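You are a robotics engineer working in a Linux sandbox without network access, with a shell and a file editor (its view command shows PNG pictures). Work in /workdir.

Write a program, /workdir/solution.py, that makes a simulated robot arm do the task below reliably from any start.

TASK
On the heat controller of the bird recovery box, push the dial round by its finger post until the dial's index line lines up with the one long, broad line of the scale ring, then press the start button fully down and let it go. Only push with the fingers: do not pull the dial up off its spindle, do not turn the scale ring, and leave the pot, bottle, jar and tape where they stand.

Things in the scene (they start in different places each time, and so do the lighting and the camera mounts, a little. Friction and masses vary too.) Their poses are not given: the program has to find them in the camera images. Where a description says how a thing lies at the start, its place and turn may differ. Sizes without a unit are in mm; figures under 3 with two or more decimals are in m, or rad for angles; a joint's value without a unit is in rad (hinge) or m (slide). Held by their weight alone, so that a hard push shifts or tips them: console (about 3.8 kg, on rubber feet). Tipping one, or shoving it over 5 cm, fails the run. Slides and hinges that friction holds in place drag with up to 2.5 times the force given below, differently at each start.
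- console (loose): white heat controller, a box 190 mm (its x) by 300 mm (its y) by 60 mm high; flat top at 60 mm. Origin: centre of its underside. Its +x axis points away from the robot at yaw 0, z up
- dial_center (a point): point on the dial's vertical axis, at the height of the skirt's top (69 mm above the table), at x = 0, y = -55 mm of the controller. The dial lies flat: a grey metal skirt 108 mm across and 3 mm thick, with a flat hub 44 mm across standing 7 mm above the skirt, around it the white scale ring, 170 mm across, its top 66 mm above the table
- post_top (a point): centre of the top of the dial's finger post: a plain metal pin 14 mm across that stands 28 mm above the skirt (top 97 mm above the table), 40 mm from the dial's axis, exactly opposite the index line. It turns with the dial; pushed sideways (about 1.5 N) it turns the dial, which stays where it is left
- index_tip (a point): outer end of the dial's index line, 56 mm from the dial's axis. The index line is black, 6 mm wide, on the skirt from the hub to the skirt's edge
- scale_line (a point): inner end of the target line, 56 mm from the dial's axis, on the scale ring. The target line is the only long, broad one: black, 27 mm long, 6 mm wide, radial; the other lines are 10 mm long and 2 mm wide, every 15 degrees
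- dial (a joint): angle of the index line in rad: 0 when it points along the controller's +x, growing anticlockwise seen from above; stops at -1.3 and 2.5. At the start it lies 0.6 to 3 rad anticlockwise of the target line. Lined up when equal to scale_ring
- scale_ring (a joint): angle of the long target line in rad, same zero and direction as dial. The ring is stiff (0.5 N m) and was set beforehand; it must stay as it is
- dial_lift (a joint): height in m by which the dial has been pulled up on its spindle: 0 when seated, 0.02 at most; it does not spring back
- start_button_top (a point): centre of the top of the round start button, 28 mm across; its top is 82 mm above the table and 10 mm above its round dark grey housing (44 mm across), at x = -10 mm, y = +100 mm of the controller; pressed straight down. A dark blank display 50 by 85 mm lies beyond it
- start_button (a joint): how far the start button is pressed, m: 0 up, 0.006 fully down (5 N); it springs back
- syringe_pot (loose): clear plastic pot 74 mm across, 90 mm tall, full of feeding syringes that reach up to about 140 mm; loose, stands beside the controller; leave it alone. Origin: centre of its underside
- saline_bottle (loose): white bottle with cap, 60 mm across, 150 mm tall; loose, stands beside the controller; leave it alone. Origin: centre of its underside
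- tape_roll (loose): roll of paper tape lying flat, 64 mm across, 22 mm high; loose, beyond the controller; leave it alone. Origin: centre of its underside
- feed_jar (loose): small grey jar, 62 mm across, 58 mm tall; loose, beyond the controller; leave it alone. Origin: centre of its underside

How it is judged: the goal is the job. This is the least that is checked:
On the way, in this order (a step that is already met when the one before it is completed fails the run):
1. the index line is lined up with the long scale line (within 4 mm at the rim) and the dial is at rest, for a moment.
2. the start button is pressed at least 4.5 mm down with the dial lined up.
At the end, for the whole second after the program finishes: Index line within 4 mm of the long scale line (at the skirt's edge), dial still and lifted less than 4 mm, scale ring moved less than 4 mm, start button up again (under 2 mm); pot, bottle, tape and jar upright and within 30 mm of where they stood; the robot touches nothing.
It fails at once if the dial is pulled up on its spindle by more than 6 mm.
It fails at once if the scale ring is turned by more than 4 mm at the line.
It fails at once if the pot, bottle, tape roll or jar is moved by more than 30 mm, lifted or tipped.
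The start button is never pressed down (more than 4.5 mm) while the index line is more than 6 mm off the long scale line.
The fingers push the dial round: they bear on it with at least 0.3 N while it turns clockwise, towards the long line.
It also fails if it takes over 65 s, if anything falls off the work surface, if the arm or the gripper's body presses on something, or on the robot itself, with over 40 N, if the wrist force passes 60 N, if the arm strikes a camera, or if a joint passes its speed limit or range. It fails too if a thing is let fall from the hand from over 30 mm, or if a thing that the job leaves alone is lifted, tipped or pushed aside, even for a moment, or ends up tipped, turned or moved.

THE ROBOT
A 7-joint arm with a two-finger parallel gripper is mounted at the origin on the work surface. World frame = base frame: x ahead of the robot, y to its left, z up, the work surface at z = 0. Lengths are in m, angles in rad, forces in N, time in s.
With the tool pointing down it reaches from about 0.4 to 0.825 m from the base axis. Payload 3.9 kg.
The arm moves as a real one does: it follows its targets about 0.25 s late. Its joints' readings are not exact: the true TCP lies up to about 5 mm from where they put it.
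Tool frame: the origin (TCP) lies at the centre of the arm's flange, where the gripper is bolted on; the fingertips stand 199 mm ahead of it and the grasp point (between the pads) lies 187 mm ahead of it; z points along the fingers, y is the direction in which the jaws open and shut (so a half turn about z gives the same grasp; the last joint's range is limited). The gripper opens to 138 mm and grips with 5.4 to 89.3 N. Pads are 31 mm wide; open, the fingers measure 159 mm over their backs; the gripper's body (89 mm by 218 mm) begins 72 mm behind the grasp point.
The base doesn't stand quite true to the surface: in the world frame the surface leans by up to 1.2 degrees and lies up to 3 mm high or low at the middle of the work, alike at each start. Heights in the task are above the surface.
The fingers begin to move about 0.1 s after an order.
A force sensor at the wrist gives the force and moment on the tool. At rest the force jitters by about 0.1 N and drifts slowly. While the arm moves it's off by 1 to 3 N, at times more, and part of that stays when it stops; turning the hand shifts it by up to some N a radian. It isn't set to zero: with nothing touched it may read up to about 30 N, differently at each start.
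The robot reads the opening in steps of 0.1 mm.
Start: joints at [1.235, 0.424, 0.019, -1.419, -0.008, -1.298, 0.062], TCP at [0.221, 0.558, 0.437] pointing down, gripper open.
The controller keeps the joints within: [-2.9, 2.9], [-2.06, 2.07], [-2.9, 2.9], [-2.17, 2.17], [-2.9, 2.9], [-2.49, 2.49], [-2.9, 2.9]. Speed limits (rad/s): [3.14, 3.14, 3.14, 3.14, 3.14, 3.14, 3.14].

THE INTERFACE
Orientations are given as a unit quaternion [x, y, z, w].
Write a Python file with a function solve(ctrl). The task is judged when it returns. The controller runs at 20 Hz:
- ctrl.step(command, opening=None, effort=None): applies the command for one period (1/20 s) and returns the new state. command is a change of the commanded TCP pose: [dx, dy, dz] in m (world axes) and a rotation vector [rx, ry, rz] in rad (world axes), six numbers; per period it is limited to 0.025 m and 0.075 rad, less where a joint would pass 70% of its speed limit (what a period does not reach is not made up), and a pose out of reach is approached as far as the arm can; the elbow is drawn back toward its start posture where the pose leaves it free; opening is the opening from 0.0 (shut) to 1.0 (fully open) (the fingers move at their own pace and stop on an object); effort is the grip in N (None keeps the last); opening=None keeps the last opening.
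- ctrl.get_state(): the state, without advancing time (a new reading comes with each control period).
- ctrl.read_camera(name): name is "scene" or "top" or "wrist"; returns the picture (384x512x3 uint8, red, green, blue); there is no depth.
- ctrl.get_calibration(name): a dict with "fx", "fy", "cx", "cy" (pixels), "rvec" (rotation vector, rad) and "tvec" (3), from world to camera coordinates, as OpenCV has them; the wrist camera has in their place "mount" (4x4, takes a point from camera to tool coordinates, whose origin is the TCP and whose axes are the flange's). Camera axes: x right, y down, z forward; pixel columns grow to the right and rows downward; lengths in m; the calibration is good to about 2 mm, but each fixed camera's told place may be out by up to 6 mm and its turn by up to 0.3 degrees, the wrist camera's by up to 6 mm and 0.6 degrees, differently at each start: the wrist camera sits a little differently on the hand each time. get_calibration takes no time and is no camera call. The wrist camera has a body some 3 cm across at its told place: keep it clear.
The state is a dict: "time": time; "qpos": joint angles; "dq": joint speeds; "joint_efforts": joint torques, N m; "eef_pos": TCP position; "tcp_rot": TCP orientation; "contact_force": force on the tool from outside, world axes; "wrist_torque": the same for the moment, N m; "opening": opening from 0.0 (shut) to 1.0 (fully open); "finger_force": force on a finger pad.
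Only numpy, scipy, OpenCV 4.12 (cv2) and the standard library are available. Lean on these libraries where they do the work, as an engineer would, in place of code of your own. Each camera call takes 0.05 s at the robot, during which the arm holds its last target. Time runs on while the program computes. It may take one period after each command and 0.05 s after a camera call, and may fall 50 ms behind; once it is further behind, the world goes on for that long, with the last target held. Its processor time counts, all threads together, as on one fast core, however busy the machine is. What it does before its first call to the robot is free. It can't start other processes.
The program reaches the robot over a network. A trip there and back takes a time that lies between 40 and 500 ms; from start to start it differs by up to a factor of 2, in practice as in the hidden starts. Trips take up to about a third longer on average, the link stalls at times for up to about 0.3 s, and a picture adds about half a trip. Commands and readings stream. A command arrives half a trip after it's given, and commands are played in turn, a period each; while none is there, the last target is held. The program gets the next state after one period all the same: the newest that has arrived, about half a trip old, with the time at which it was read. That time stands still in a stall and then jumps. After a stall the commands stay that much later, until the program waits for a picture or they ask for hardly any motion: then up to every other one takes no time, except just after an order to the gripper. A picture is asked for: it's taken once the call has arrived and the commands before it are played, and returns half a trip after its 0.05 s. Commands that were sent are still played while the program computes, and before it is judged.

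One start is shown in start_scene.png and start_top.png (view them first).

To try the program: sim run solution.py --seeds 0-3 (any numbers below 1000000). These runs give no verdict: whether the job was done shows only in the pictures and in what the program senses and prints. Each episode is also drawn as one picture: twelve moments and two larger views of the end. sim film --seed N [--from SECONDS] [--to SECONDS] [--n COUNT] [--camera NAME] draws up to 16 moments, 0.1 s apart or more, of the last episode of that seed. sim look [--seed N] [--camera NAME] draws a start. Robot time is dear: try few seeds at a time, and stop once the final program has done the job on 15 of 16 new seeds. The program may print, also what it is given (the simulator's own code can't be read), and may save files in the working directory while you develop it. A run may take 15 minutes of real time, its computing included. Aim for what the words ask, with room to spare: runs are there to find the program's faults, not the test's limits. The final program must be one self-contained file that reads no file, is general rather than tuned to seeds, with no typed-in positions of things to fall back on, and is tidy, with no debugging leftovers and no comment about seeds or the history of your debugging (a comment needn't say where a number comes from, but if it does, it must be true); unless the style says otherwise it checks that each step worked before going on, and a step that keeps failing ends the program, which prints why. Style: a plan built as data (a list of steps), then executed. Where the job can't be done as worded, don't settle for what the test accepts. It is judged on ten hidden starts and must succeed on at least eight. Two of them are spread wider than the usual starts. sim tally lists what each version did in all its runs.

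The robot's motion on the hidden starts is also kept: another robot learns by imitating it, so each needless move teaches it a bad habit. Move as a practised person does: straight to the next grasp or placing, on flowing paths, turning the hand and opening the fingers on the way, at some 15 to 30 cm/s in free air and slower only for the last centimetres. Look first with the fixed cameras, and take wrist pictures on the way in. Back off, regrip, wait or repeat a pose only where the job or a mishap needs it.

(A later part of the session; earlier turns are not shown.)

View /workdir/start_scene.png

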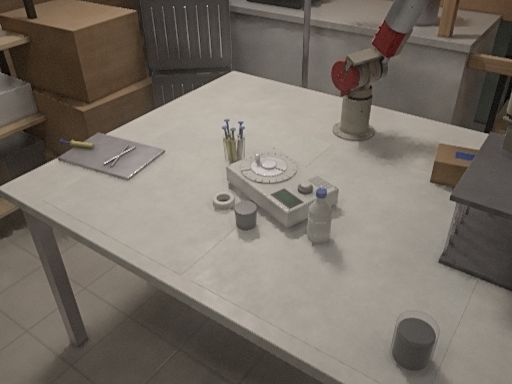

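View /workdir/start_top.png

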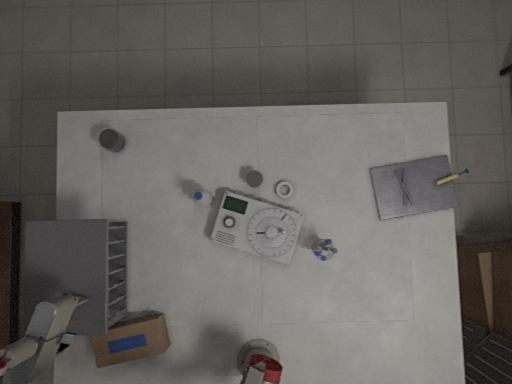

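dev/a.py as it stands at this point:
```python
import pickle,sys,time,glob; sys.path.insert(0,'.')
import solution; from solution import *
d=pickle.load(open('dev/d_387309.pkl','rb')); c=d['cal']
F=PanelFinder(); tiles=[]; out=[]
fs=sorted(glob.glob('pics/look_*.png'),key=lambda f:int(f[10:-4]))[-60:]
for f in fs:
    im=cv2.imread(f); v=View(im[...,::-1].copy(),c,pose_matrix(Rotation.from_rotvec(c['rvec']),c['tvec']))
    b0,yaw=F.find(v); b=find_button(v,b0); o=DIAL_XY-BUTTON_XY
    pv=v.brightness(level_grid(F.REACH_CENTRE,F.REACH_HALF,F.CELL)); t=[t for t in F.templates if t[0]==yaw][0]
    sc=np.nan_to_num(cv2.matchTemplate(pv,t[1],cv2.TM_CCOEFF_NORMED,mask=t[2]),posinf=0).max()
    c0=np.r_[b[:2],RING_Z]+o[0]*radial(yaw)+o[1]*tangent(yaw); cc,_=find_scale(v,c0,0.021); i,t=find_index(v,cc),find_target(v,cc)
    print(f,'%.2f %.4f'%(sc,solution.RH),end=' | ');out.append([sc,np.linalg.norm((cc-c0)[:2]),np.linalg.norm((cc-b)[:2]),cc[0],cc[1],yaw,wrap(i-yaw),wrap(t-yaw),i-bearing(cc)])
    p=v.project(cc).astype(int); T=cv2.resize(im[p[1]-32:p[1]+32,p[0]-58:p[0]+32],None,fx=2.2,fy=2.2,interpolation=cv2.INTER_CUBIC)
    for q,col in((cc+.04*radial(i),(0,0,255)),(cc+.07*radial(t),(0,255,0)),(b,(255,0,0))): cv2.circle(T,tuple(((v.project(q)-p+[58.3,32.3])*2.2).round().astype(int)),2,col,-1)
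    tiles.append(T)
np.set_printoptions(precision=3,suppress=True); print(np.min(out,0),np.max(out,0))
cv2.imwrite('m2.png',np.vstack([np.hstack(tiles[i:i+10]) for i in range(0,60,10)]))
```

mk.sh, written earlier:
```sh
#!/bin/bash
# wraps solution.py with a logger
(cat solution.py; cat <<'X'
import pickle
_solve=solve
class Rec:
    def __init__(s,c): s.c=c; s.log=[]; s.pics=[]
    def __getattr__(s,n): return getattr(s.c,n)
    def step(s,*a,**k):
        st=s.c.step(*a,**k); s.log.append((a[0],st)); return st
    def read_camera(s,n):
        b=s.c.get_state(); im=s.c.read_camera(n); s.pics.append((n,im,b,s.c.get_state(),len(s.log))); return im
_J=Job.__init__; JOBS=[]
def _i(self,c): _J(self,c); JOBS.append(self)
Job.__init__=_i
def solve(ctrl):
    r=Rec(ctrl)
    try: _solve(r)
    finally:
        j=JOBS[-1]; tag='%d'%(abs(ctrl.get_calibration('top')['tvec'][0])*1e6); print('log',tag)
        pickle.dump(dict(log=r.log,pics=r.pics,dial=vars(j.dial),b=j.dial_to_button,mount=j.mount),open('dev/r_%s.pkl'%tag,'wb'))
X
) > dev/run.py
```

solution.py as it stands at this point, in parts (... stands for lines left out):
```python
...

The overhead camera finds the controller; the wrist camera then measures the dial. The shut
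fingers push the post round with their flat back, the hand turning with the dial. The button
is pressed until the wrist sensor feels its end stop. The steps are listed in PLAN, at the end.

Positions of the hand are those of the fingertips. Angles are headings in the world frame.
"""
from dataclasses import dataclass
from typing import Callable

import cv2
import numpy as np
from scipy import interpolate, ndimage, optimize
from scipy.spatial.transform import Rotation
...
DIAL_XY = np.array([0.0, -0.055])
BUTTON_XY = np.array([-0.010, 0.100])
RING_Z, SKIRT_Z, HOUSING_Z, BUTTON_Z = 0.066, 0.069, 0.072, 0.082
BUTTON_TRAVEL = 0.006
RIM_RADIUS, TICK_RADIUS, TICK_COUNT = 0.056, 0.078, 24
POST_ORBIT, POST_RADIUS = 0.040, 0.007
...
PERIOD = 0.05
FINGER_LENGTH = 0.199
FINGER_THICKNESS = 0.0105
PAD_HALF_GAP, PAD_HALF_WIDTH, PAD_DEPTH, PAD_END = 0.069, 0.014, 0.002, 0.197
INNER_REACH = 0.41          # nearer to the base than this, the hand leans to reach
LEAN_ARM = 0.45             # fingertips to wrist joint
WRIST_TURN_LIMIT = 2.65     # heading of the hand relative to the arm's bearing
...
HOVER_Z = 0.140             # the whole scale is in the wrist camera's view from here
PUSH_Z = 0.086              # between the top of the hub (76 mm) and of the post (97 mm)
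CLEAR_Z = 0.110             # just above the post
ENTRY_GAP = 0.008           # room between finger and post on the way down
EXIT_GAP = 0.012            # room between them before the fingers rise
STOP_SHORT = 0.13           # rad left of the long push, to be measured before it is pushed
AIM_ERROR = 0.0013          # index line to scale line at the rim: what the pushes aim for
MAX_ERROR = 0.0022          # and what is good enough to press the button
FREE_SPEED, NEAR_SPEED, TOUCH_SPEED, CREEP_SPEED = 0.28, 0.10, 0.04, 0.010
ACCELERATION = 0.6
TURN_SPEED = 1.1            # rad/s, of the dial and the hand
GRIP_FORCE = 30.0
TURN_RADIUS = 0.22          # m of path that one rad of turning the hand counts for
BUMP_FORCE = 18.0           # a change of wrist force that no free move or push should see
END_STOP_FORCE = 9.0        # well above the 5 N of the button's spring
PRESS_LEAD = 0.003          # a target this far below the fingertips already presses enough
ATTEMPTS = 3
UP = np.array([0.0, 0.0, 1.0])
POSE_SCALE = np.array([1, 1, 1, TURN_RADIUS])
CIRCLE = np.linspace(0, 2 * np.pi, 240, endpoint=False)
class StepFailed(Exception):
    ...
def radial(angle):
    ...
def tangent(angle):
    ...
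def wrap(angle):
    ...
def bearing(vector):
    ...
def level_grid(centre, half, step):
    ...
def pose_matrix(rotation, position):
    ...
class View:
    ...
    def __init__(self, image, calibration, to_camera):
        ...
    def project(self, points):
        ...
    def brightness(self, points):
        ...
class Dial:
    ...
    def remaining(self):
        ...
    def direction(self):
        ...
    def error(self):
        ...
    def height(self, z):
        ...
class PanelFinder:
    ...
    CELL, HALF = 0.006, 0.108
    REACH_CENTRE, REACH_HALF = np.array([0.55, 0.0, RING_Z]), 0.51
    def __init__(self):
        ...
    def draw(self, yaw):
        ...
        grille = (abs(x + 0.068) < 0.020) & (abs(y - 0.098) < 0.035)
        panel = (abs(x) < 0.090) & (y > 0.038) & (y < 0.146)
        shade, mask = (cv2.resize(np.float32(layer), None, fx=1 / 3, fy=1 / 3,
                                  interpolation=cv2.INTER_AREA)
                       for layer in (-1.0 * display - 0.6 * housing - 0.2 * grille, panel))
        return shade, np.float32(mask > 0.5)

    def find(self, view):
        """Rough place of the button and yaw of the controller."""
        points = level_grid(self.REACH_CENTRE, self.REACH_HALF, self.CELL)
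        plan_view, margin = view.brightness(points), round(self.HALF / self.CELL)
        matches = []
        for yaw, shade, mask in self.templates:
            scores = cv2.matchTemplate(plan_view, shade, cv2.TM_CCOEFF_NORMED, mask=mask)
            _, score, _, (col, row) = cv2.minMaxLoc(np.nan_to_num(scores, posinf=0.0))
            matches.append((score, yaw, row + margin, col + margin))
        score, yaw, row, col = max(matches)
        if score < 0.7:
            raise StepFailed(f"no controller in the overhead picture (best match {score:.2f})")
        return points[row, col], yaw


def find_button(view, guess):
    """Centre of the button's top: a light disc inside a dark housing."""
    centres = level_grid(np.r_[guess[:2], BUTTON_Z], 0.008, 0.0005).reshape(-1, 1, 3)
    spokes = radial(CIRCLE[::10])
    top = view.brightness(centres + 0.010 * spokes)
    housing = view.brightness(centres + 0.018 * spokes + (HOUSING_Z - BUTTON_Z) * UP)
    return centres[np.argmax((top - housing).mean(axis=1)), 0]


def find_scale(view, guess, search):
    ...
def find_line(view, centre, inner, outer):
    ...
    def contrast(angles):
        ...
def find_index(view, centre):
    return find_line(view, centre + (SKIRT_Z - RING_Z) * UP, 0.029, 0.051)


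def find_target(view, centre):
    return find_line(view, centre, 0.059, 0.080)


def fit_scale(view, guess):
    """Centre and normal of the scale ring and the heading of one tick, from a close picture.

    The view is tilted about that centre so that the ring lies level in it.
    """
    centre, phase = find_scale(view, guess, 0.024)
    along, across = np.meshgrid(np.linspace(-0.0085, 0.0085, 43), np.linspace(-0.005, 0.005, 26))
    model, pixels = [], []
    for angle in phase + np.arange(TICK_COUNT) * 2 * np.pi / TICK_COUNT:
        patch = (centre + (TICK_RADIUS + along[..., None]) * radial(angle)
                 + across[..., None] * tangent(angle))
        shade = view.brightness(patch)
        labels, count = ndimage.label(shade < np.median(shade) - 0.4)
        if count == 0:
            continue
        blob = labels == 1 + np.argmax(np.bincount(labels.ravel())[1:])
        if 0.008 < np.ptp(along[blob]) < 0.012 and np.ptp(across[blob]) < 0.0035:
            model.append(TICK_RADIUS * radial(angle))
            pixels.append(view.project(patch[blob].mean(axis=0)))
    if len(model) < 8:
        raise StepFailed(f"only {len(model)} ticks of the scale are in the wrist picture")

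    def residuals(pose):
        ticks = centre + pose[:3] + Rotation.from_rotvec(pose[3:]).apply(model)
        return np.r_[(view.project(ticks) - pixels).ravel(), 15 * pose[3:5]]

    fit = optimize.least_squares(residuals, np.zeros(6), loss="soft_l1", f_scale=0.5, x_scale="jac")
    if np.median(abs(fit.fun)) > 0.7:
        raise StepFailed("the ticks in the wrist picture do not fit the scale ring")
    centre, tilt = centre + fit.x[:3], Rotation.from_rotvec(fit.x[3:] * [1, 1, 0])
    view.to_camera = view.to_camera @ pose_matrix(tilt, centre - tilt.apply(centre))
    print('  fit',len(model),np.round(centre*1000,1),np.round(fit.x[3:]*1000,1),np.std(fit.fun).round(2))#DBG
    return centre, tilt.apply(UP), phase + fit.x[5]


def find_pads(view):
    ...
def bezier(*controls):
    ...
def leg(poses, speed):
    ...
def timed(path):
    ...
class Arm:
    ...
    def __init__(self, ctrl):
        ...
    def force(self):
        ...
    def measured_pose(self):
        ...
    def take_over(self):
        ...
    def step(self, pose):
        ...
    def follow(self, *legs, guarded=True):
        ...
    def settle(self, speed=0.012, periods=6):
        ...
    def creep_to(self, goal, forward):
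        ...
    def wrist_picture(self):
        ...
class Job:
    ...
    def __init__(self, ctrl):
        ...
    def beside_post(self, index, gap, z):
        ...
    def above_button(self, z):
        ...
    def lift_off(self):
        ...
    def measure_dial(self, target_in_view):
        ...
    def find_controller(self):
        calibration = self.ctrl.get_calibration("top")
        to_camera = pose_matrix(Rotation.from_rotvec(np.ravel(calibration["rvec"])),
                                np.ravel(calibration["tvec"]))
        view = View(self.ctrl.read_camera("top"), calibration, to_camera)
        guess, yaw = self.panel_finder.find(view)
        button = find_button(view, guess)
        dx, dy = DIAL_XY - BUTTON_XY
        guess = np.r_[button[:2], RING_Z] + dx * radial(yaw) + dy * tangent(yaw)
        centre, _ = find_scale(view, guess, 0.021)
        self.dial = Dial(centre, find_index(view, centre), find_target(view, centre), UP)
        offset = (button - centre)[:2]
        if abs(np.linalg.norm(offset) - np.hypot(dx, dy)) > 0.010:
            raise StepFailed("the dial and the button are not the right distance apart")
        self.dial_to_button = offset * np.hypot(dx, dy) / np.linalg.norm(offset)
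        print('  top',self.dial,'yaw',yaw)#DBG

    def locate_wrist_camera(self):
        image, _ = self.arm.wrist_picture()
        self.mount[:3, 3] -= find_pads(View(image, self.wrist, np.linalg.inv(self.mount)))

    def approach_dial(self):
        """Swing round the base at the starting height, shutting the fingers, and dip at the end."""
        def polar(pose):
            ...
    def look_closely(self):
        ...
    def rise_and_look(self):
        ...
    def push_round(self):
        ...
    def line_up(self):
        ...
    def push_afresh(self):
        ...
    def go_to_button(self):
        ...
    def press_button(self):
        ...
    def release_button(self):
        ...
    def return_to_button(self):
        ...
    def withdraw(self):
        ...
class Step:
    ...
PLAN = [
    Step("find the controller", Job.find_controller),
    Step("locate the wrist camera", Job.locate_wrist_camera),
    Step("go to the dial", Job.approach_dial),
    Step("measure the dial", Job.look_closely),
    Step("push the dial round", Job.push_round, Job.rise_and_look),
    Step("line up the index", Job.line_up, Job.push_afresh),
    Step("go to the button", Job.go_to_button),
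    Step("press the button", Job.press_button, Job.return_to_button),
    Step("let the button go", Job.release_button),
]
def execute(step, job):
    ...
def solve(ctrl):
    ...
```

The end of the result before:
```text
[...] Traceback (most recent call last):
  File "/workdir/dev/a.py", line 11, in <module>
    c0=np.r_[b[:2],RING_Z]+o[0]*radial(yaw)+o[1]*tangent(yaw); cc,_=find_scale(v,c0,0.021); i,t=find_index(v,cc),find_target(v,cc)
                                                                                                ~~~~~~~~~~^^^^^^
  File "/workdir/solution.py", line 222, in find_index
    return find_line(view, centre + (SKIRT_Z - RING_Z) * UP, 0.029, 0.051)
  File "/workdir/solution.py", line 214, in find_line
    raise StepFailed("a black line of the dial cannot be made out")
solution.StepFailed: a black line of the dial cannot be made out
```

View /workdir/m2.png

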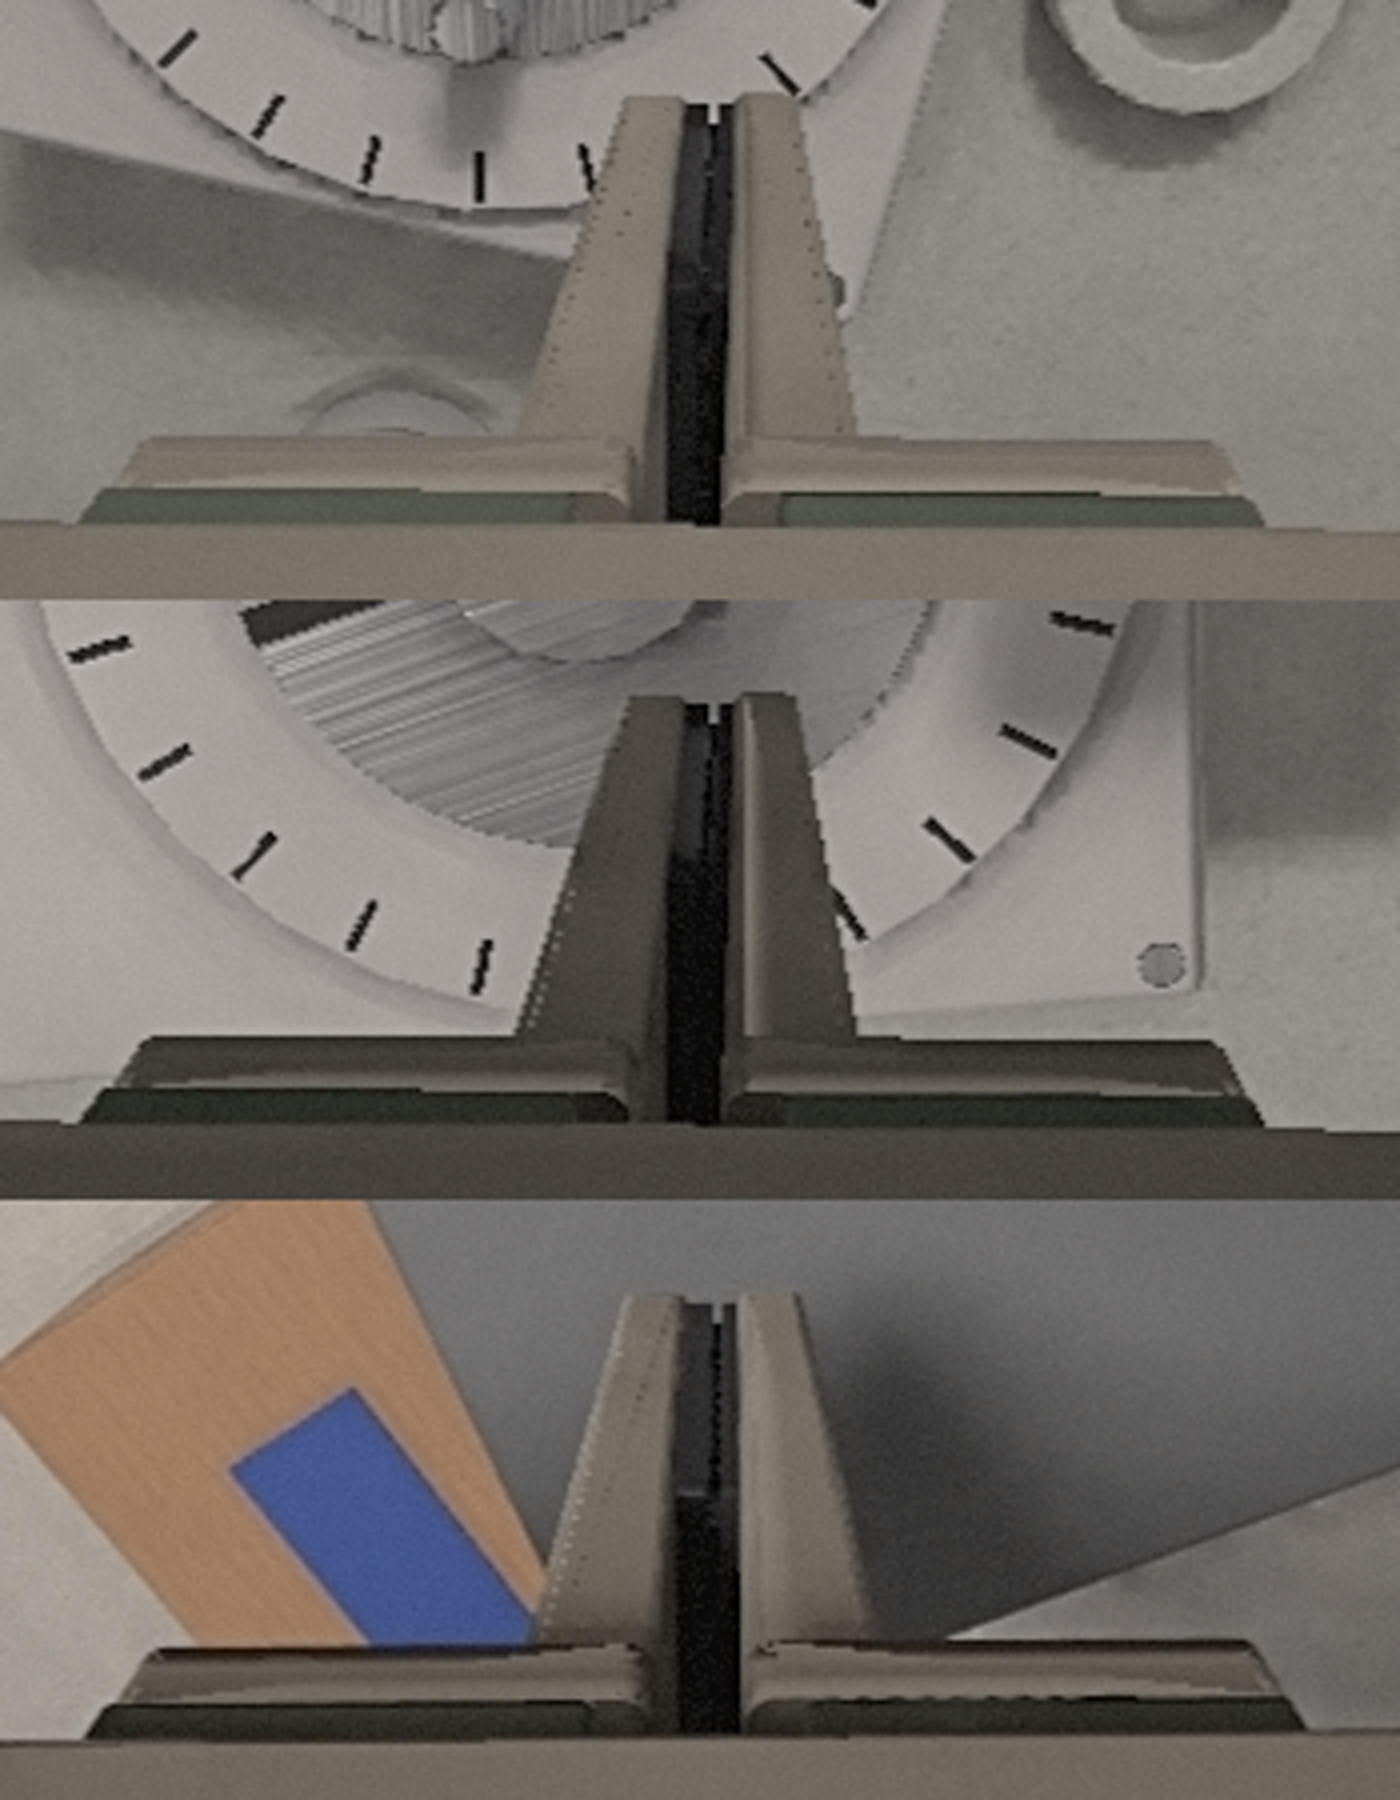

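```bash
cd /workdir; cat > dev/b.py <<'E'
import pickle,sys; sys.path.insert(0,'.')
from solution import *
d=pickle.load(open('dev/d_387309.pkl','rb')); c=d['cal']; F=PanelFinder()
im=cv2.imread('pics/look_130.png'); v=View(im[...,::-1].copy(),c,pose_matrix(Rotation.from_rotvec(c['rvec']),c['tvec']))
b0,yaw=F.find(v); print(b0,yaw); big=cv2.resize(im,None,fx=3,fy=3,interpolation=cv2.INTER_CUBIC); cv2.circle(big,tuple((v.project(b0)*3).astype(int)),3,(0,0,255)); cv2.imwrite('m.png',big)
E
python3 dev/b.py
```

View /workdir/m.png

```text
[0.628 0.174 0.066] -3.141592653589793
```

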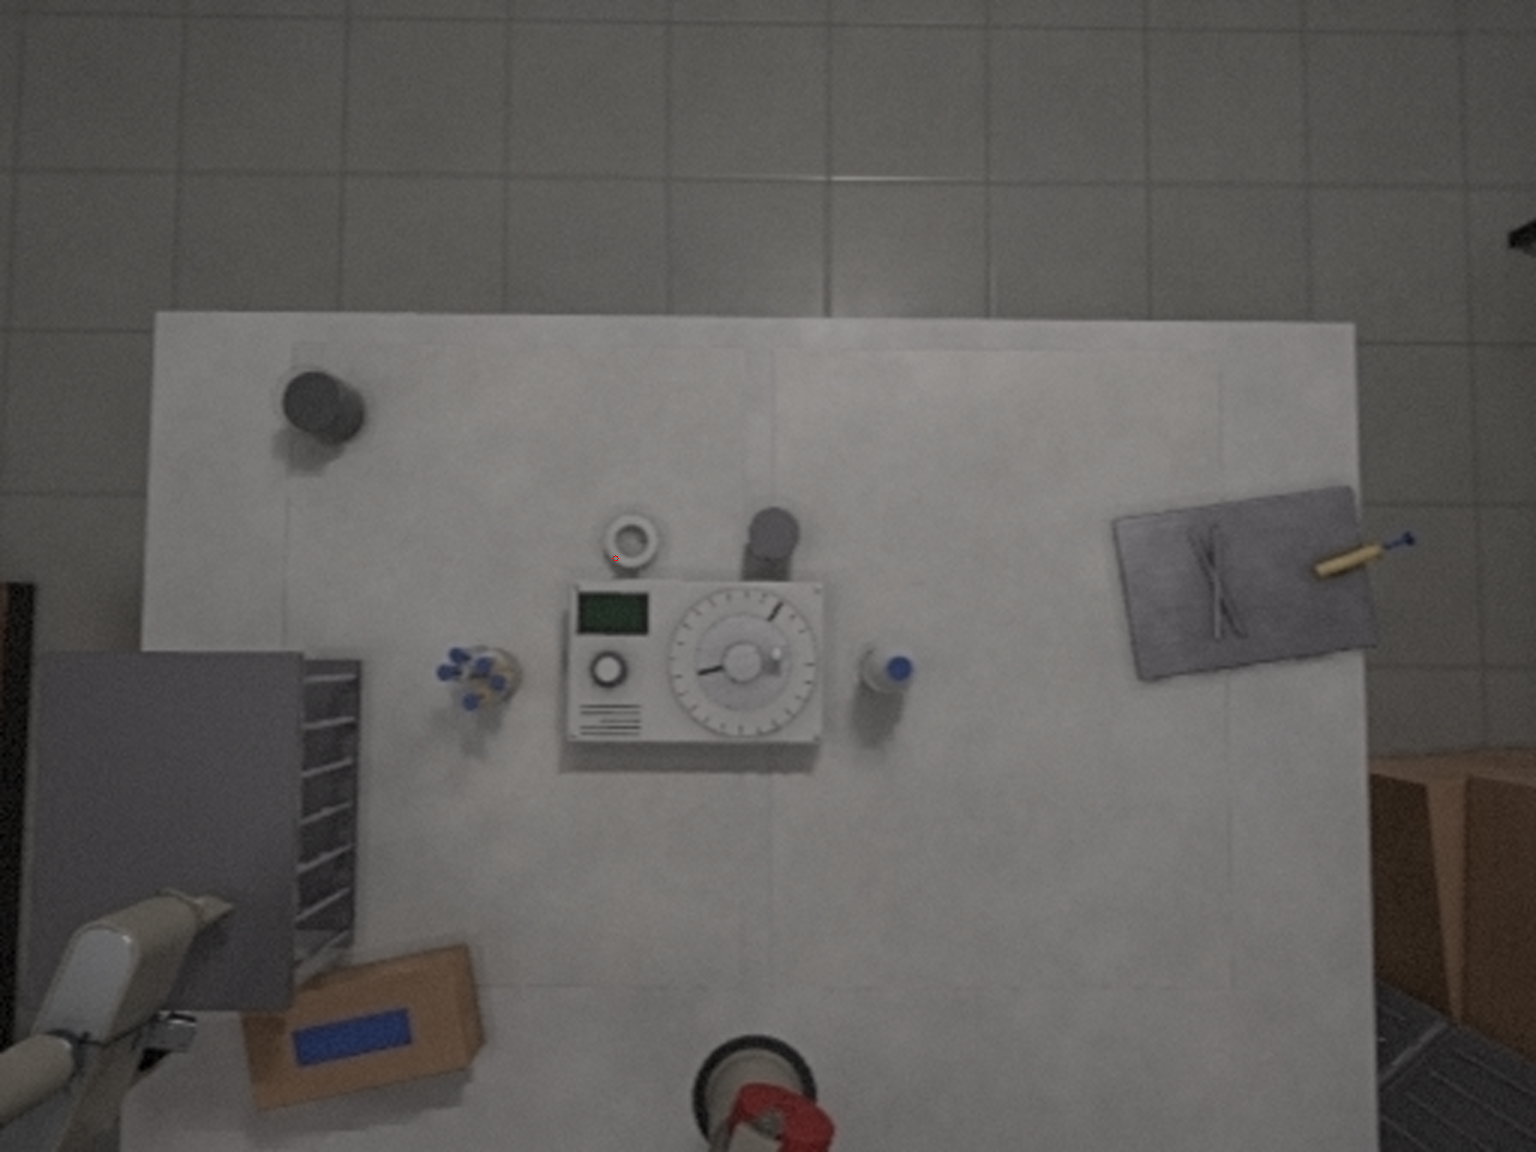

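```bash
cd /workdir; python3 - <<'E'
s=open('solution.py').read()
def rep(a,b,n=1):
    global s
    assert s.count(a)==n,(a,s.count(a)); s=s.replace(a,b)
def between(a,b,new):
    global s
    i=s.index(a); j=s.index(b,i); s=s[:i]+new+s[j:]
rep("< 0.00:","< 0.015:")
rep('''    def find(self, view):
        """Rough place of the button and yaw of the controller."""''','''    def candidates(self, view):
        """Rough places of the button with yaws of the controller, the best match first."""''')
between("        score, yaw, row, col = max(matches)","\n\ndef find_button",'''        return [(points[row, col], yaw)
                for score, yaw, row, col in sorted(matches, reverse=True) if score > 0.65]
''')
rep("def fit_scale(",'''def read_panel(view, guess, yaw):
    """The dial and the way from it to the button, if a controller does stand as guessed."""
    button = find_button(view, guess)
    dx, dy = DIAL_XY - BUTTON_XY
    expected = np.r_[button[:2], RING_Z] + dx * radial(yaw) + dy * tangent(yaw)
    centre, _ = find_scale(view, expected, 0.021)
    offset, spacing = (button - centre)[:2], np.hypot(dx, dy)
    if abs(np.linalg.norm(offset) - spacing) > 0.010:
        raise StepFailed("the dial and the button are not the right distance apart")
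    dial = Dial(centre, find_index(view, centre), find_target(view, centre), UP)
    return dial, offset * spacing / np.linalg.norm(offset)


def fit_scale(''')
between("        guess, yaw = self.panel_finder","    def locate_wrist",'''        for guess, yaw in self.panel_finder.candidates(view):
            with suppress(StepFailed):
                self.dial, self.dial_to_button = read_panel(view, guess, yaw)
                return
        raise StepFailed("no controller with a dial in the overhead picture")

''')
rep("from dataclasses","from contextlib import suppress\nfrom dataclasses")
rep('''        labels, count = ndimage.label(shade < np.median(shade) - 0.4)
''','''        depth = np.median(shade) - np.percentile(shade, 5)
        labels, count = ndimage.label(shade < np.median(shade) - max(depth / 2, 0.1))
''')
open('solution.py','w').write(s)
E
cat > dev/a.py <<'E'
import pickle,sys,time,glob; sys.path.insert(0,'.')
import solution; from solution import *
d=pickle.load(open('dev/d_387309.pkl','rb')); c=d['cal']; wc=d['wc']
F=PanelFinder(); tiles=[]; out=[]
fs=[f'pics/look_{i}.png' for i in list(range(75,135))+list(range(1,9))+list(range(11,23))]
for f in fs:
    im=cv2.imread(f); v=View(im[...,::-1].copy(),c,pose_matrix(Rotation.from_rotvec(c['rvec']),c['tvec']))
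    for k,(b0,yaw) in enumerate(F.candidates(v)):
        try: D,o=read_panel(v,b0,yaw); break
        except StepFailed as e: print(f,e,solution.RH)
    cc,i,t=D.centre,D.index,D.target; b=np.r_[cc[:2]+o,0.082]
    out.append([solution.RH,cc[0],cc[1],yaw,wrap(i-yaw),wrap(t-yaw),i-bearing(cc),D.remaining])
    p=v.project(cc).astype(int); T=cv2.resize(im[p[1]-32:p[1]+32,p[0]-58:p[0]+32],None,fx=2.2,fy=2.2,interpolation=cv2.INTER_CUBIC)
    for q,col in((cc+.04*radial(i),(0,0,255)),(cc+.07*radial(t),(0,255,0)),(b,(255,0,0))): cv2.circle(T,tuple(((v.project(q)-p+[58.3,32.3])*2.2).round().astype(int)),2,col,-1)
    tiles.append(T)
np.set_printoptions(precision=3,suppress=True); print(np.min(out,0),np.max(out,0))
cv2.imwrite('m2.png',np.vstack([np.hstack(tiles[i:i+10]) for i in range(0,80,10)]))
rng=np.random.default_rng(0)
for f in glob.glob('dev/r_*.pkl'):
    d=pickle.load(open(f,'rb'))
    for n,im,sb,sa,_ in d['pics'][2:]:
        v=View(im,wc,np.linalg.inv(pose_matrix(Rotation.from_quat(sa['tcp_rot']),sa['eef_pos'])@d['mount']))
        cc,nn,tick=fit_scale(v,d['dial']['centre']+rng.uniform(-1,1,3)*[.016,.016,.008]); print('     RH %.3f'%solution.RH,(cc-d['dial']['centre'])*1000,'%.3f'%wrap(find_index(v,cc)-d['dial']['target']))
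E
python3 dev/a.py | paste -s | sed 's/\t  fit/\n fit/g'
```

View /workdir/m2.png

```text
pics/look_130.png the ticks of the scale ring cannot be made out 0.0019153733138924972	[ 0.024  0.434 -0.255 -0.628  1.046 -0.961  0.483  0.772] [0.036 0.687 0.099 0.908 2.115 0.548 3.039 2.879]
 fit 21 [577.5  -3.7  68.5] [-3.5 19.7  4.2] 0.1	     RH 0.044 [-1.474 -0.719  0.015] 1.784
 fit 12 [578.8  -2.8  68.6] [ 0.4  9.4 -3.9] 0.14	     RH 0.042 [-0.165  0.192  0.089] 0.157
 fit 13 [579.1  -2.9  68.5] [-1.   8.6  4.6] 0.11	     RH 0.043 [ 0.112  0.048 -0.006] 0.014
 fit 20 [616.6  -5.2  66.8] [-8.5 24.  -5.6] 0.17	     RH 0.043 [-1.007 -1.584 -0.578] 1.346
 fit 17 [617.6  -3.6  67.6] [ 1.4 23.9  3.2] 0.15	     RH 0.042 [-0.072  0.024  0.209] 0.155
 fit 18 [617.7  -3.8  67.5] [-0.8 22.9  5.5] 0.11	     RH 0.041 [ 0.069 -0.176  0.083] -0.019
 fit 20 [ 618.8 -110.5   67.6] [-5.7 11.9  0.2] 0.1	     RH 0.048 [-0.128 -0.676 -0.737] 1.889
 fit 19 [ 618.9 -109.8   68.6] [-9.8 15.6 -1.4] 0.13	     RH 0.045 [ 0.01  -0.004  0.251] 0.119
 fit 19 [ 618.9 -109.7   68.3] [-9.7 16.   0.8] 1.16	     RH 0.031 [ 0.043  0.052 -0.024] -0.028
 fit 19 [433.5 -26.1  70.6] [-5.3 18.5  1. ] 0.17	     RH 0.047 [ 0.019 -0.497 -0.19 ] 1.203
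 fit 18 [433.2 -25.6  70.8] [-5.9 14.4 -2.4] 0.14	     RH 0.051 [-0.263  0.046  0.003] 0.101
 fit 18 [433.5 -25.5  70.9] [-6.8 14.9  0.5] 0.13	     RH 0.047 [0.008 0.143 0.057] 0.020
 fit 16 [ 642.  -113.3   68.6] [-2.4 20.1  7.3] 0.14	     RH 0.039 [-1.215 -2.259 -0.135] 1.909
 fit 17 [ 643.  -110.8   68.9] [-4.2 11.6 -2.3] 0.1	     RH 0.046 [-0.17   0.305  0.157] 0.071
 fit 17 [ 643.1 -111.    68.7] [-2.6 10.4  0.9] 0.11	     RH 0.046 [-0.062  0.131 -0.004] 0.001
 fit 21 [594.6  82.4  67.2] [-1.8 13.6  4.5] 0.14	     RH 0.036 [-0.467 -1.119 -0.157] 2.840
 fit 17 [594.3  83.4  66.9] [-13.1  17.9  -6.9] 0.15	     RH 0.041 [-0.74  -0.112 -0.474] 0.109
 fit 20 [595.1  83.4  67.4] [-13.   15.8   5.6] 0.27	     RH 0.048 [ 0.058 -0.114  0.088] -0.001
 fit 21 [535.  -44.3  68.8] [-6.5 16.8 -2.5] 0.11	     RH 0.047 [-1.349 -1.836 -0.381] 2.344
 fit 21 [536.6 -42.2  69.7] [-10.5   9.   -5.6] 0.39	     RH 0.043 [0.21 0.22 0.47] -0.101
 fit 21 [537.  -42.3  69.7] [-8.  12.2 -2.3] 0.1	     RH 0.047 [0.652 0.124 0.527] -0.102
 fit 21 [536.3 -42.5  69. ] [-10.3  11.1   2.9] 2.33	     RH 0.036 [-0.011 -0.067 -0.221] -0.104
 fit 19 [536.5 -42.4  69.3] [-9.   9.   6.5] 0.2	     RH 0.041 [0.174 0.03  0.154] -0.034
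 fit 18 [536.5 -42.5  69.2] [-7.3 11.8  4.6] 0.14	     RH 0.043 [ 0.121 -0.027  0.034] 0.002
 fit 21 [ 499.4 -167.3   71.5] [-9.1 20.6 -0.4] 0.17	     RH 0.037 [-0.615 -0.05  -0.048] 1.653
 fit 18 [ 499.9 -166.9   71.5] [-1.9 19.  -2.9] 0.63	     RH 0.041 [-0.16   0.266 -0.044] 0.093
 fit 17 [ 499.9 -167.1   71.6] [-5.3 16.3  3.9] 0.12	     RH 0.044 [-0.122  0.15  -0.001] 0.006
 fit 20 [565.2  31.5  68.1] [-4.3 13.4  2.4] 0.13	     RH 0.037 [-0.085 -0.664 -0.138] 2.100
 fit 17 [565.3  32.3  68.3] [-11.6  13.8  -0.6] 0.14	     RH 0.041 [0.007 0.112 0.021] 0.120
 fit 18 [565.3  32.3  68.3] [-12.3  17.5  -0.7] 0.49	     RH 0.041 [-0.003  0.15   0.063] 0.005
 fit 22 [ 522.5 -118.7   69.4] [-7.5  7.5 -6.1] 0.17	     RH 0.048 [ 0.257 -1.296 -0.12 ] 2.717
 fit 18 [ 522.5 -117.1   69.6] [-8.5 21.9 -3.5] 0.12	     RH 0.042 [0.257 0.312 0.077] 0.152
 fit 19 [ 522.3 -117.5   69.6] [-11.4  24.2   5.1] 0.14	     RH 0.045 [ 0.079 -0.055  0.116] 0.009
```

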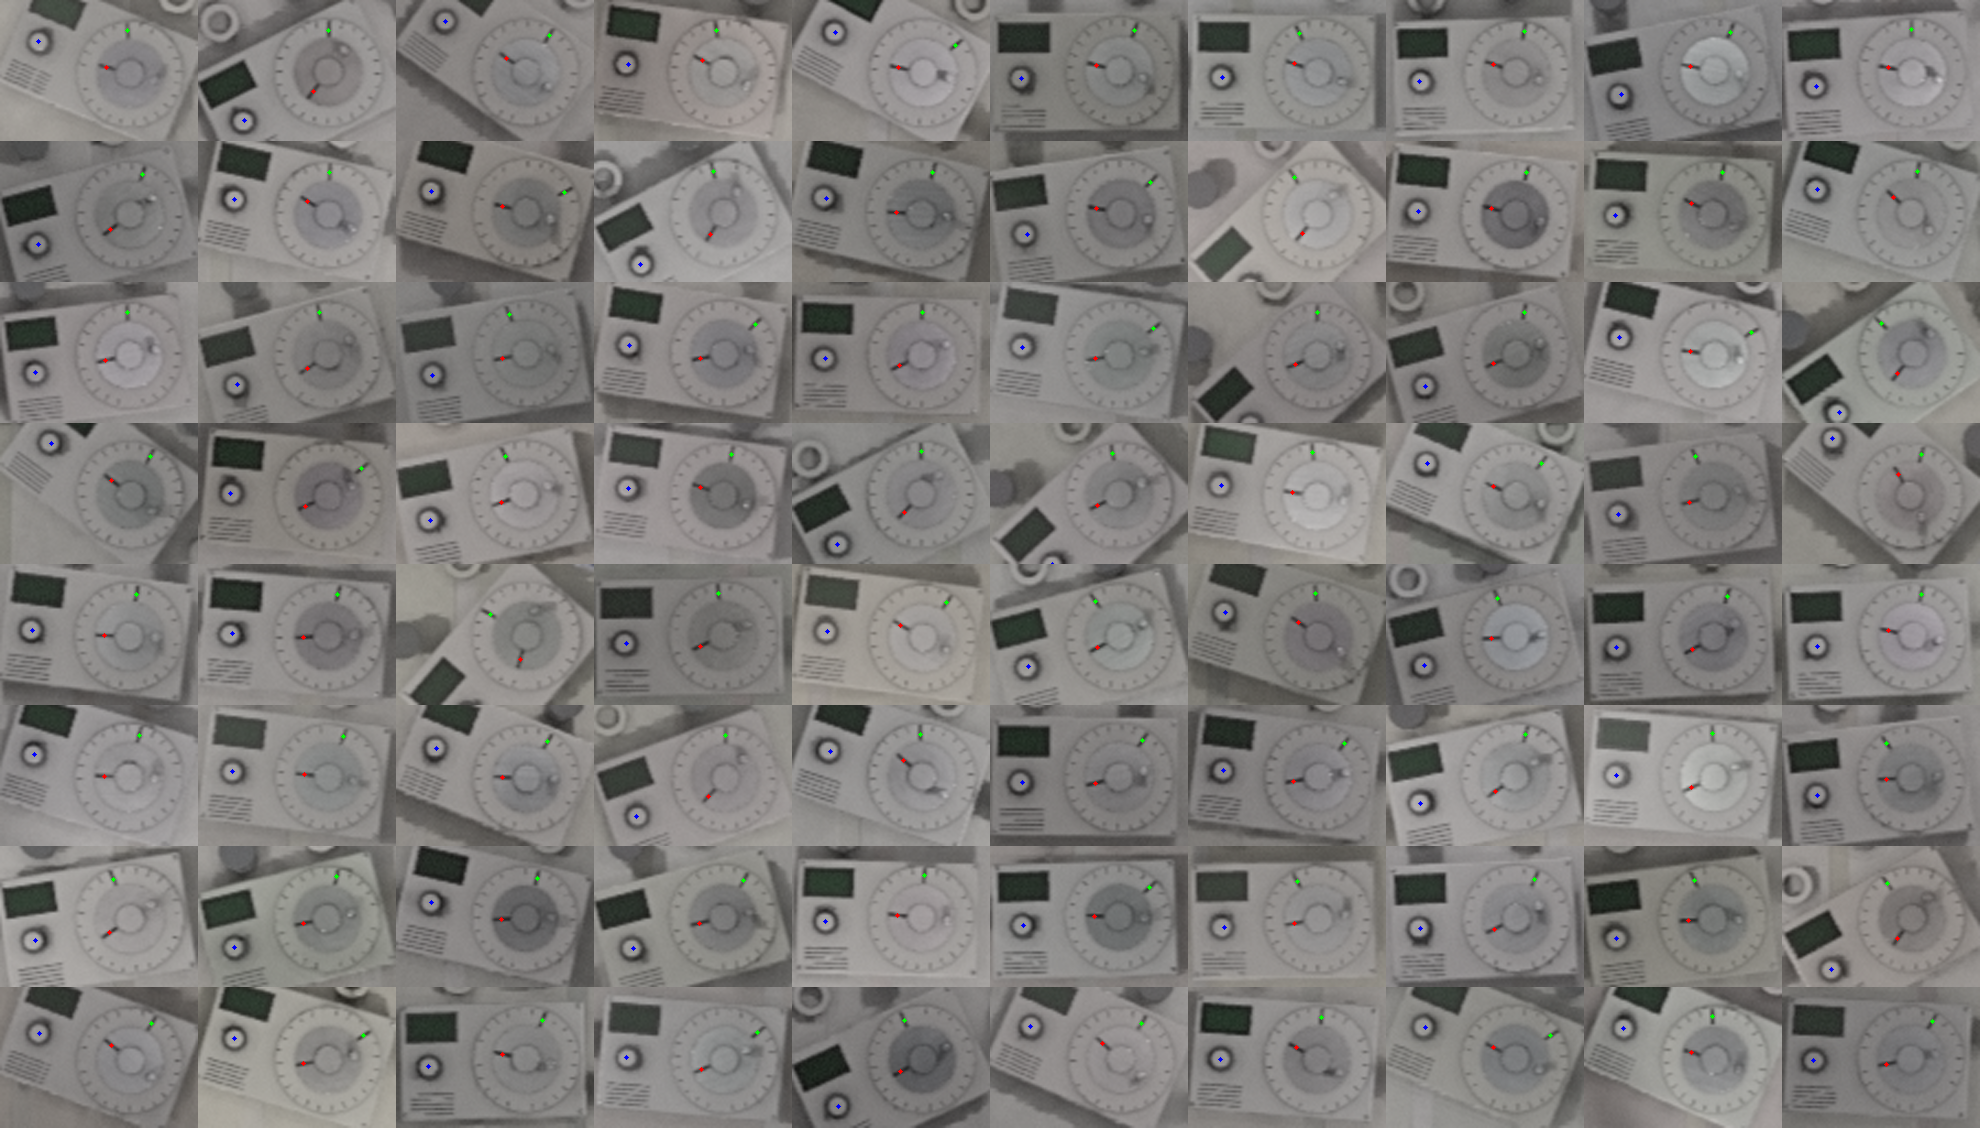

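```bash
cd /workdir; python3 - <<'E'
s=open('solution.py').read()
def between(a,b,new):
    global s
    i=s.index(a); j=s.index(b,i); s=s[:i]+new+s[j:]
s=s.replace("np.linspace(-0.0085, 0.0085, 43)","np.linspace(-0.010, 0.010, 51)")
between("        labels, count = ndimage","    if len(model) < 8",'''        labels, count = ndimage.label(shade < np.median(shade) - max(depth / 2, 0.1))
        for blob in (labels == label for label in range(1, count + 1)):
            if 0.008 < np.ptp(along[blob]) < 0.012 and 0.0007 < np.ptp(across[blob]) < 0.0035:
                model.append(TICK_RADIUS * radial(angle))
                pixels.append(view.project(patch[blob].mean(axis=0)))
''')
s=s.replace("np.percentile(shade, 5)","np.percentile(shade, 4)")
open('solution.py','w').write(s)
s=open('dev/a.py').read()
s=s.replace("cv2.imwrite('m2","print('seeds',np.argmin(out[:60],0)+100,np.argmax(out[:60],0)+100)\ncv2.imwrite('m2")
open('dev/a.py','w').write(s)
E
python3 dev/a.py | paste -s | sed 's/\t  fit/\n fit/g'
```

```text
pics/look_130.png the ticks of the scale ring cannot be made out 0.0019153733138924972	[ 0.024  0.434 -0.255 -0.628  1.046 -0.961  0.483  0.772] [0.036 0.687 0.099 0.908 2.115 0.548 3.039 2.879]	seeds [136 130 129 102 119 115 139 139] [134 107 105 142 113 159 142 131]
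 fit 21 [577.5  -3.7  68.5] [-3.8 19.8  4.1] 0.1	     RH 0.044 [-1.486 -0.723 -0.014] 1.783
 fit 16 [578.9  -2.7  68.7] [-2.9 12.8 -2.7] 0.14	     RH 0.042 [-0.065  0.258  0.179] 0.153
 fit 17 [579.1  -2.9  68.5] [-0.9 11.1  5. ] 0.14	     RH 0.043 [ 0.15   0.081 -0.016] 0.014
 fit 20 [616.6  -5.2  66.9] [-7.8 29.1 -5.7] 0.18	     RH 0.043 [-1.007 -1.575 -0.505] 1.346
 fit 17 [617.6  -3.6  67.6] [ 1.6 23.8  3.2] 0.14	     RH 0.042 [-0.068  0.025  0.233] 0.155
 fit 18 [617.7  -3.8  67.5] [-0.1 22.5  5.4] 0.14	     RH 0.041 [ 0.069 -0.183  0.083] -0.019
 fit 21 [ 618.8 -110.4   67.7] [-5.4 11.   0.1] 0.14	     RH 0.048 [-0.122 -0.672 -0.616] 1.888
 fit 19 [ 618.9 -109.8   68.6] [-9.9 15.5 -1.4] 0.11	     RH 0.045 [0.005 0.002 0.222] 0.119
 fit 19 [ 619.  -109.8   68.4] [-9.8 15.5  0.9] 0.27	     RH 0.031 [0.053 0.018 0.042] -0.028
 fit 20 [433.5 -26.1  70.6] [-3.9 18.5  0.9] 0.17	     RH 0.047 [ 0.012 -0.502 -0.183] 1.203
 fit 20 [433.3 -25.5  71. ] [-7.2 15.7 -2.1] 1.93	     RH 0.051 [-0.226  0.082  0.143] 0.099
 fit 19 [433.5 -25.5  70.9] [-7.5 16.7  0.5] 1.21	     RH 0.047 [0.014 0.172 0.078] 0.018
 fit 18 [ 642.  -113.3   68.6] [-3.1 19.6  7.4] 0.14	     RH 0.039 [-1.208 -2.24  -0.13 ] 1.909
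 fit 17 [ 643.  -110.8   68.9] [-3.6 10.5 -2.4] 0.12	     RH 0.046 [-0.163  0.304  0.175] 0.071
 fit 17 [ 643.1 -110.9   68.8] [-2.8 10.3  0.9] 0.1	     RH 0.046 [-0.053  0.139  0.049] 0.001
 fit 21 [594.6  82.4  67.2] [-1.8 13.9  4.6] 0.13	     RH 0.036 [-0.46  -1.115 -0.137] 2.840
 fit 17 [594.4  83.4  66.9] [-13.7  18.3  -6.8] 0.16	     RH 0.041 [-0.732 -0.109 -0.47 ] 0.109
 fit 21 [595.2  83.4  67.5] [-15.8  14.4   5.4] 1.04	     RH 0.048 [ 0.087 -0.128  0.193] -0.002
 fit 21 [535.  -44.3  68.8] [-6.1 16.7 -2.5] 0.11	     RH 0.047 [-1.345 -1.84  -0.374] 2.344
 fit 18 [536.5 -42.3  69.4] [-8.3 10.4 -5.9] 0.13	     RH 0.043 [0.147 0.186 0.253] -0.097
 fit 22 [537.  -42.3  69.8] [-5.2 12.7 -2.1] 1.22	     RH 0.047 [0.644 0.089 0.613] -0.101
 fit 20 [536.3 -42.5  69. ] [-9.6 13.2  2.9] 2.73	     RH 0.036 [-0.001 -0.073 -0.189] -0.104
 fit 19 [536.5 -42.4  69.3] [-9.2  8.8  6.5] 0.2	     RH 0.041 [0.178 0.037 0.143] -0.034
 fit 19 [536.5 -42.4  69.2] [-8.5  9.7  4.6] 0.41	     RH 0.043 [0.124 0.011 0.022] 0.001
 fit 21 [ 499.4 -167.3   71.5] [-8.8 21.4 -0.6] 0.15	     RH 0.037 [-0.615 -0.051 -0.106] 1.653
 fit 17 [ 499.9 -166.9   71.5] [-1.8 20.2 -3. ] 0.1	     RH 0.041 [-0.158  0.275 -0.015] 0.093
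 fit 18 [ 499.9 -167.    71.6] [-5.7 14.8  3.9] 1.42	     RH 0.044 [-0.138  0.184  0.013] 0.004
 fit 21 [565.3  31.5  68.3] [-4.9 11.5  2.7] 2.07	     RH 0.037 [-0.046 -0.638  0.022] 2.100
 fit 17 [565.3  32.3  68.3] [-11.4  13.3  -0.5] 0.15	     RH 0.041 [0.008 0.11  0.024] 0.121
 fit 17 [565.3  32.3  68.3] [-12.1  15.   -0.9] 0.17	     RH 0.041 [-0.     0.159  0.031] 0.005
 fit 22 [ 522.5 -118.7   69.3] [-8.2  6.6 -6.1] 0.19	     RH 0.048 [ 0.253 -1.3   -0.134] 2.717
 fit 19 [ 522.5 -117.1   69.6] [-8.7 22.  -3.6] 0.12	     RH 0.042 [0.257 0.292 0.131] 0.152
 fit 19 [ 522.3 -117.5   69.5] [-10.8  23.4   5. ] 0.14	     RH 0.045 [ 0.073 -0.062  0.053] 0.009
```

```bash
cd /workdir; dev/mk.sh; sim run dev/run.py --seeds 142,130,129,155 | grep -v -e snap -e pads -e drawn | tee dev/last.txt; python3 - <<'E'
import pickle,re,numpy as np
np.set_printoptions(precision=2,suppress=True)
for t in re.findall(r'log (\d+)',open('dev/last.txt').read()):
    d=pickle.load(open(f'dev/r_{t}.pkl','rb')); q=np.array([s['qpos'] for _,s in d['log']]); print(t,d['dial']['centre'],q.min(0),q.max(0))
E
```

```text
seed 142: ran (16.55 s, 0.2 s of it while the program computed)
  peaks (forces smoothed over 0.04 s; joint_speed as a share of its limit): {'wrist_N': 15.6, 'joint_speed': 0.31}
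  printed:
      fit 21 [626.5 -94.2  69.3] [-14.7  17.8   4.4] 0.14
      t=5.46 remaining 1.829 err 102.44 mm cmd-read [-5.9  0.1 -0.3]
      fit 19 [626.3 -92.5  68.9] [-9.5 20.9 -6. ] 2.05
      t=8.93 remaining 0.130 err 7.27 mm cmd-read [ 1.   3.  -0.4]
      fit 17 [626.3 -92.6  68.9] [-8.7 23.  -0.3] 0.1
      t=10.51 remaining 0.007 err 0.39 mm cmd-read [ 0.1  0.5 -0.4]
    index line 0.4 mm from the long scale line
       13.80 cmd -5.4 tip -1.9 F 9.0
    button down on its end stop, with 9 N
    done
    log 12692
seed 130: ran (16.87 s, 0.27 s of it while the program computed)
  peaks (forces smoothed over 0.04 s; joint_speed as a share of its limit): {'wrist_N': 15.53, 'joint_speed': 0.33}
  printed:
      fit 21 [ 440.7 -204.4   73.2] [-4.9 12.4 -0.1] 0.09
      t=5.71 remaining 1.404 err 78.62 mm cmd-read [-6.9  2.3  1.6]
      fit 20 [ 441.4 -203.1   72.4] [-9.4 13.9 -8.5] 0.13
      t=8.82 remaining 0.186 err 10.41 mm cmd-read [ 0.4  0.9 -2.2]
      fit 17 [ 441.5 -203.1   72.4] [-11.1  13.9  -1.6] 0.13
      t=10.79 remaining 0.008 err 0.43 mm cmd-read [ 0.9 -0.1 -2.2]
    index line 0.4 mm from the long scale line
       14.24 cmd -3.9 tip -0.5 F 9.4
    button down on its end stop, with 9 N
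    done
    log 20999
seed 129: ran (17.05 s, 0.22 s of it while the program computed)
  peaks (forces smoothed over 0.04 s; joint_speed as a share of its limit): {'wrist_N': 15.53, 'joint_speed': 0.32}
  printed:
      fit 21 [ 641.5 -223.7   69.4] [-13.1  12.9 -10.7] 0.12
      t=5.88 remaining 1.703 err 95.38 mm cmd-read [-6.9 -0.  -0.7]
      fit 17 [ 640.9 -222.    68.9] [-10.8  20.9  -4.4] 0.13
      t=9.78 remaining 0.139 err 7.78 mm cmd-read [0.6 0.9 0. ]
      fit 17 [ 641.3 -221.5   69. ] [-10.   21.    4.5] 0.12
      t=11.26 remaining 0.013 err 0.73 mm cmd-read [ 0.8  1.3 -0. ]
    index line 0.7 mm from the long scale line
       14.25 cmd -3.9 tip -0.6 F 10.0
    button down on its end stop, with 10 N
    done
    log 31412
seed 155: ran (16.26 s, 0.28 s of it while the program computed)
  peaks (forces smoothed over 0.04 s; joint_speed as a share of its limit): {'wrist_N': 18.23, 'joint_speed': 0.35}
  printed:
      fit 21 [522.4  18.9  68.7] [-17.7  11.7  -4.1] 0.16
      t=4.72 remaining 2.379 err 133.25 mm cmd-read [-7.   0.4 -0.6]
      fit 19 [521.9  21.3  68.4] [-4.6 26.8 -6.1] 0.12
      t=9.06 remaining 0.185 err 10.37 mm cmd-read [0.7 0.2 0.2]
      fit 19 [521.9  21.2  68.5] [-3.1 24.5  6.8] 0.12
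      t=10.63 remaining 0.009 err 0.49 mm cmd-read [0.2 0.2 0. ]
    index line 0.5 mm from the long scale line
       13.48 cmd -4.1 tip -1.0 F 9.5
    button down on its end stop, with 9 N
    done
    log 17995
4 run
12692 [ 0.63 -0.09  0.07] [-0.14  0.34 -0.2  -1.88 -0.07 -1.33 -2.55] [ 1.24  0.68  0.11 -1.24  0.14 -0.84  0.06]
20999 [ 0.44 -0.2   0.07] [-0.34  0.32 -0.4  -1.96 -0.01 -1.3  -1.48] [ 1.24  0.47  0.03 -1.42  0.19 -0.84  0.22]
31412 [ 0.64 -0.22  0.07] [-0.34  0.42 -0.18 -1.74 -0.08 -1.38 -2.55] [ 1.24  0.76  0.12 -1.1   0.13 -0.9   0.06]
17995 [0.52 0.02 0.07] [ 0.07  0.36 -0.44 -1.9  -0.01 -1.3  -1.81] [ 1.24  0.49  0.03 -1.42  0.25 -0.85  0.78]
```

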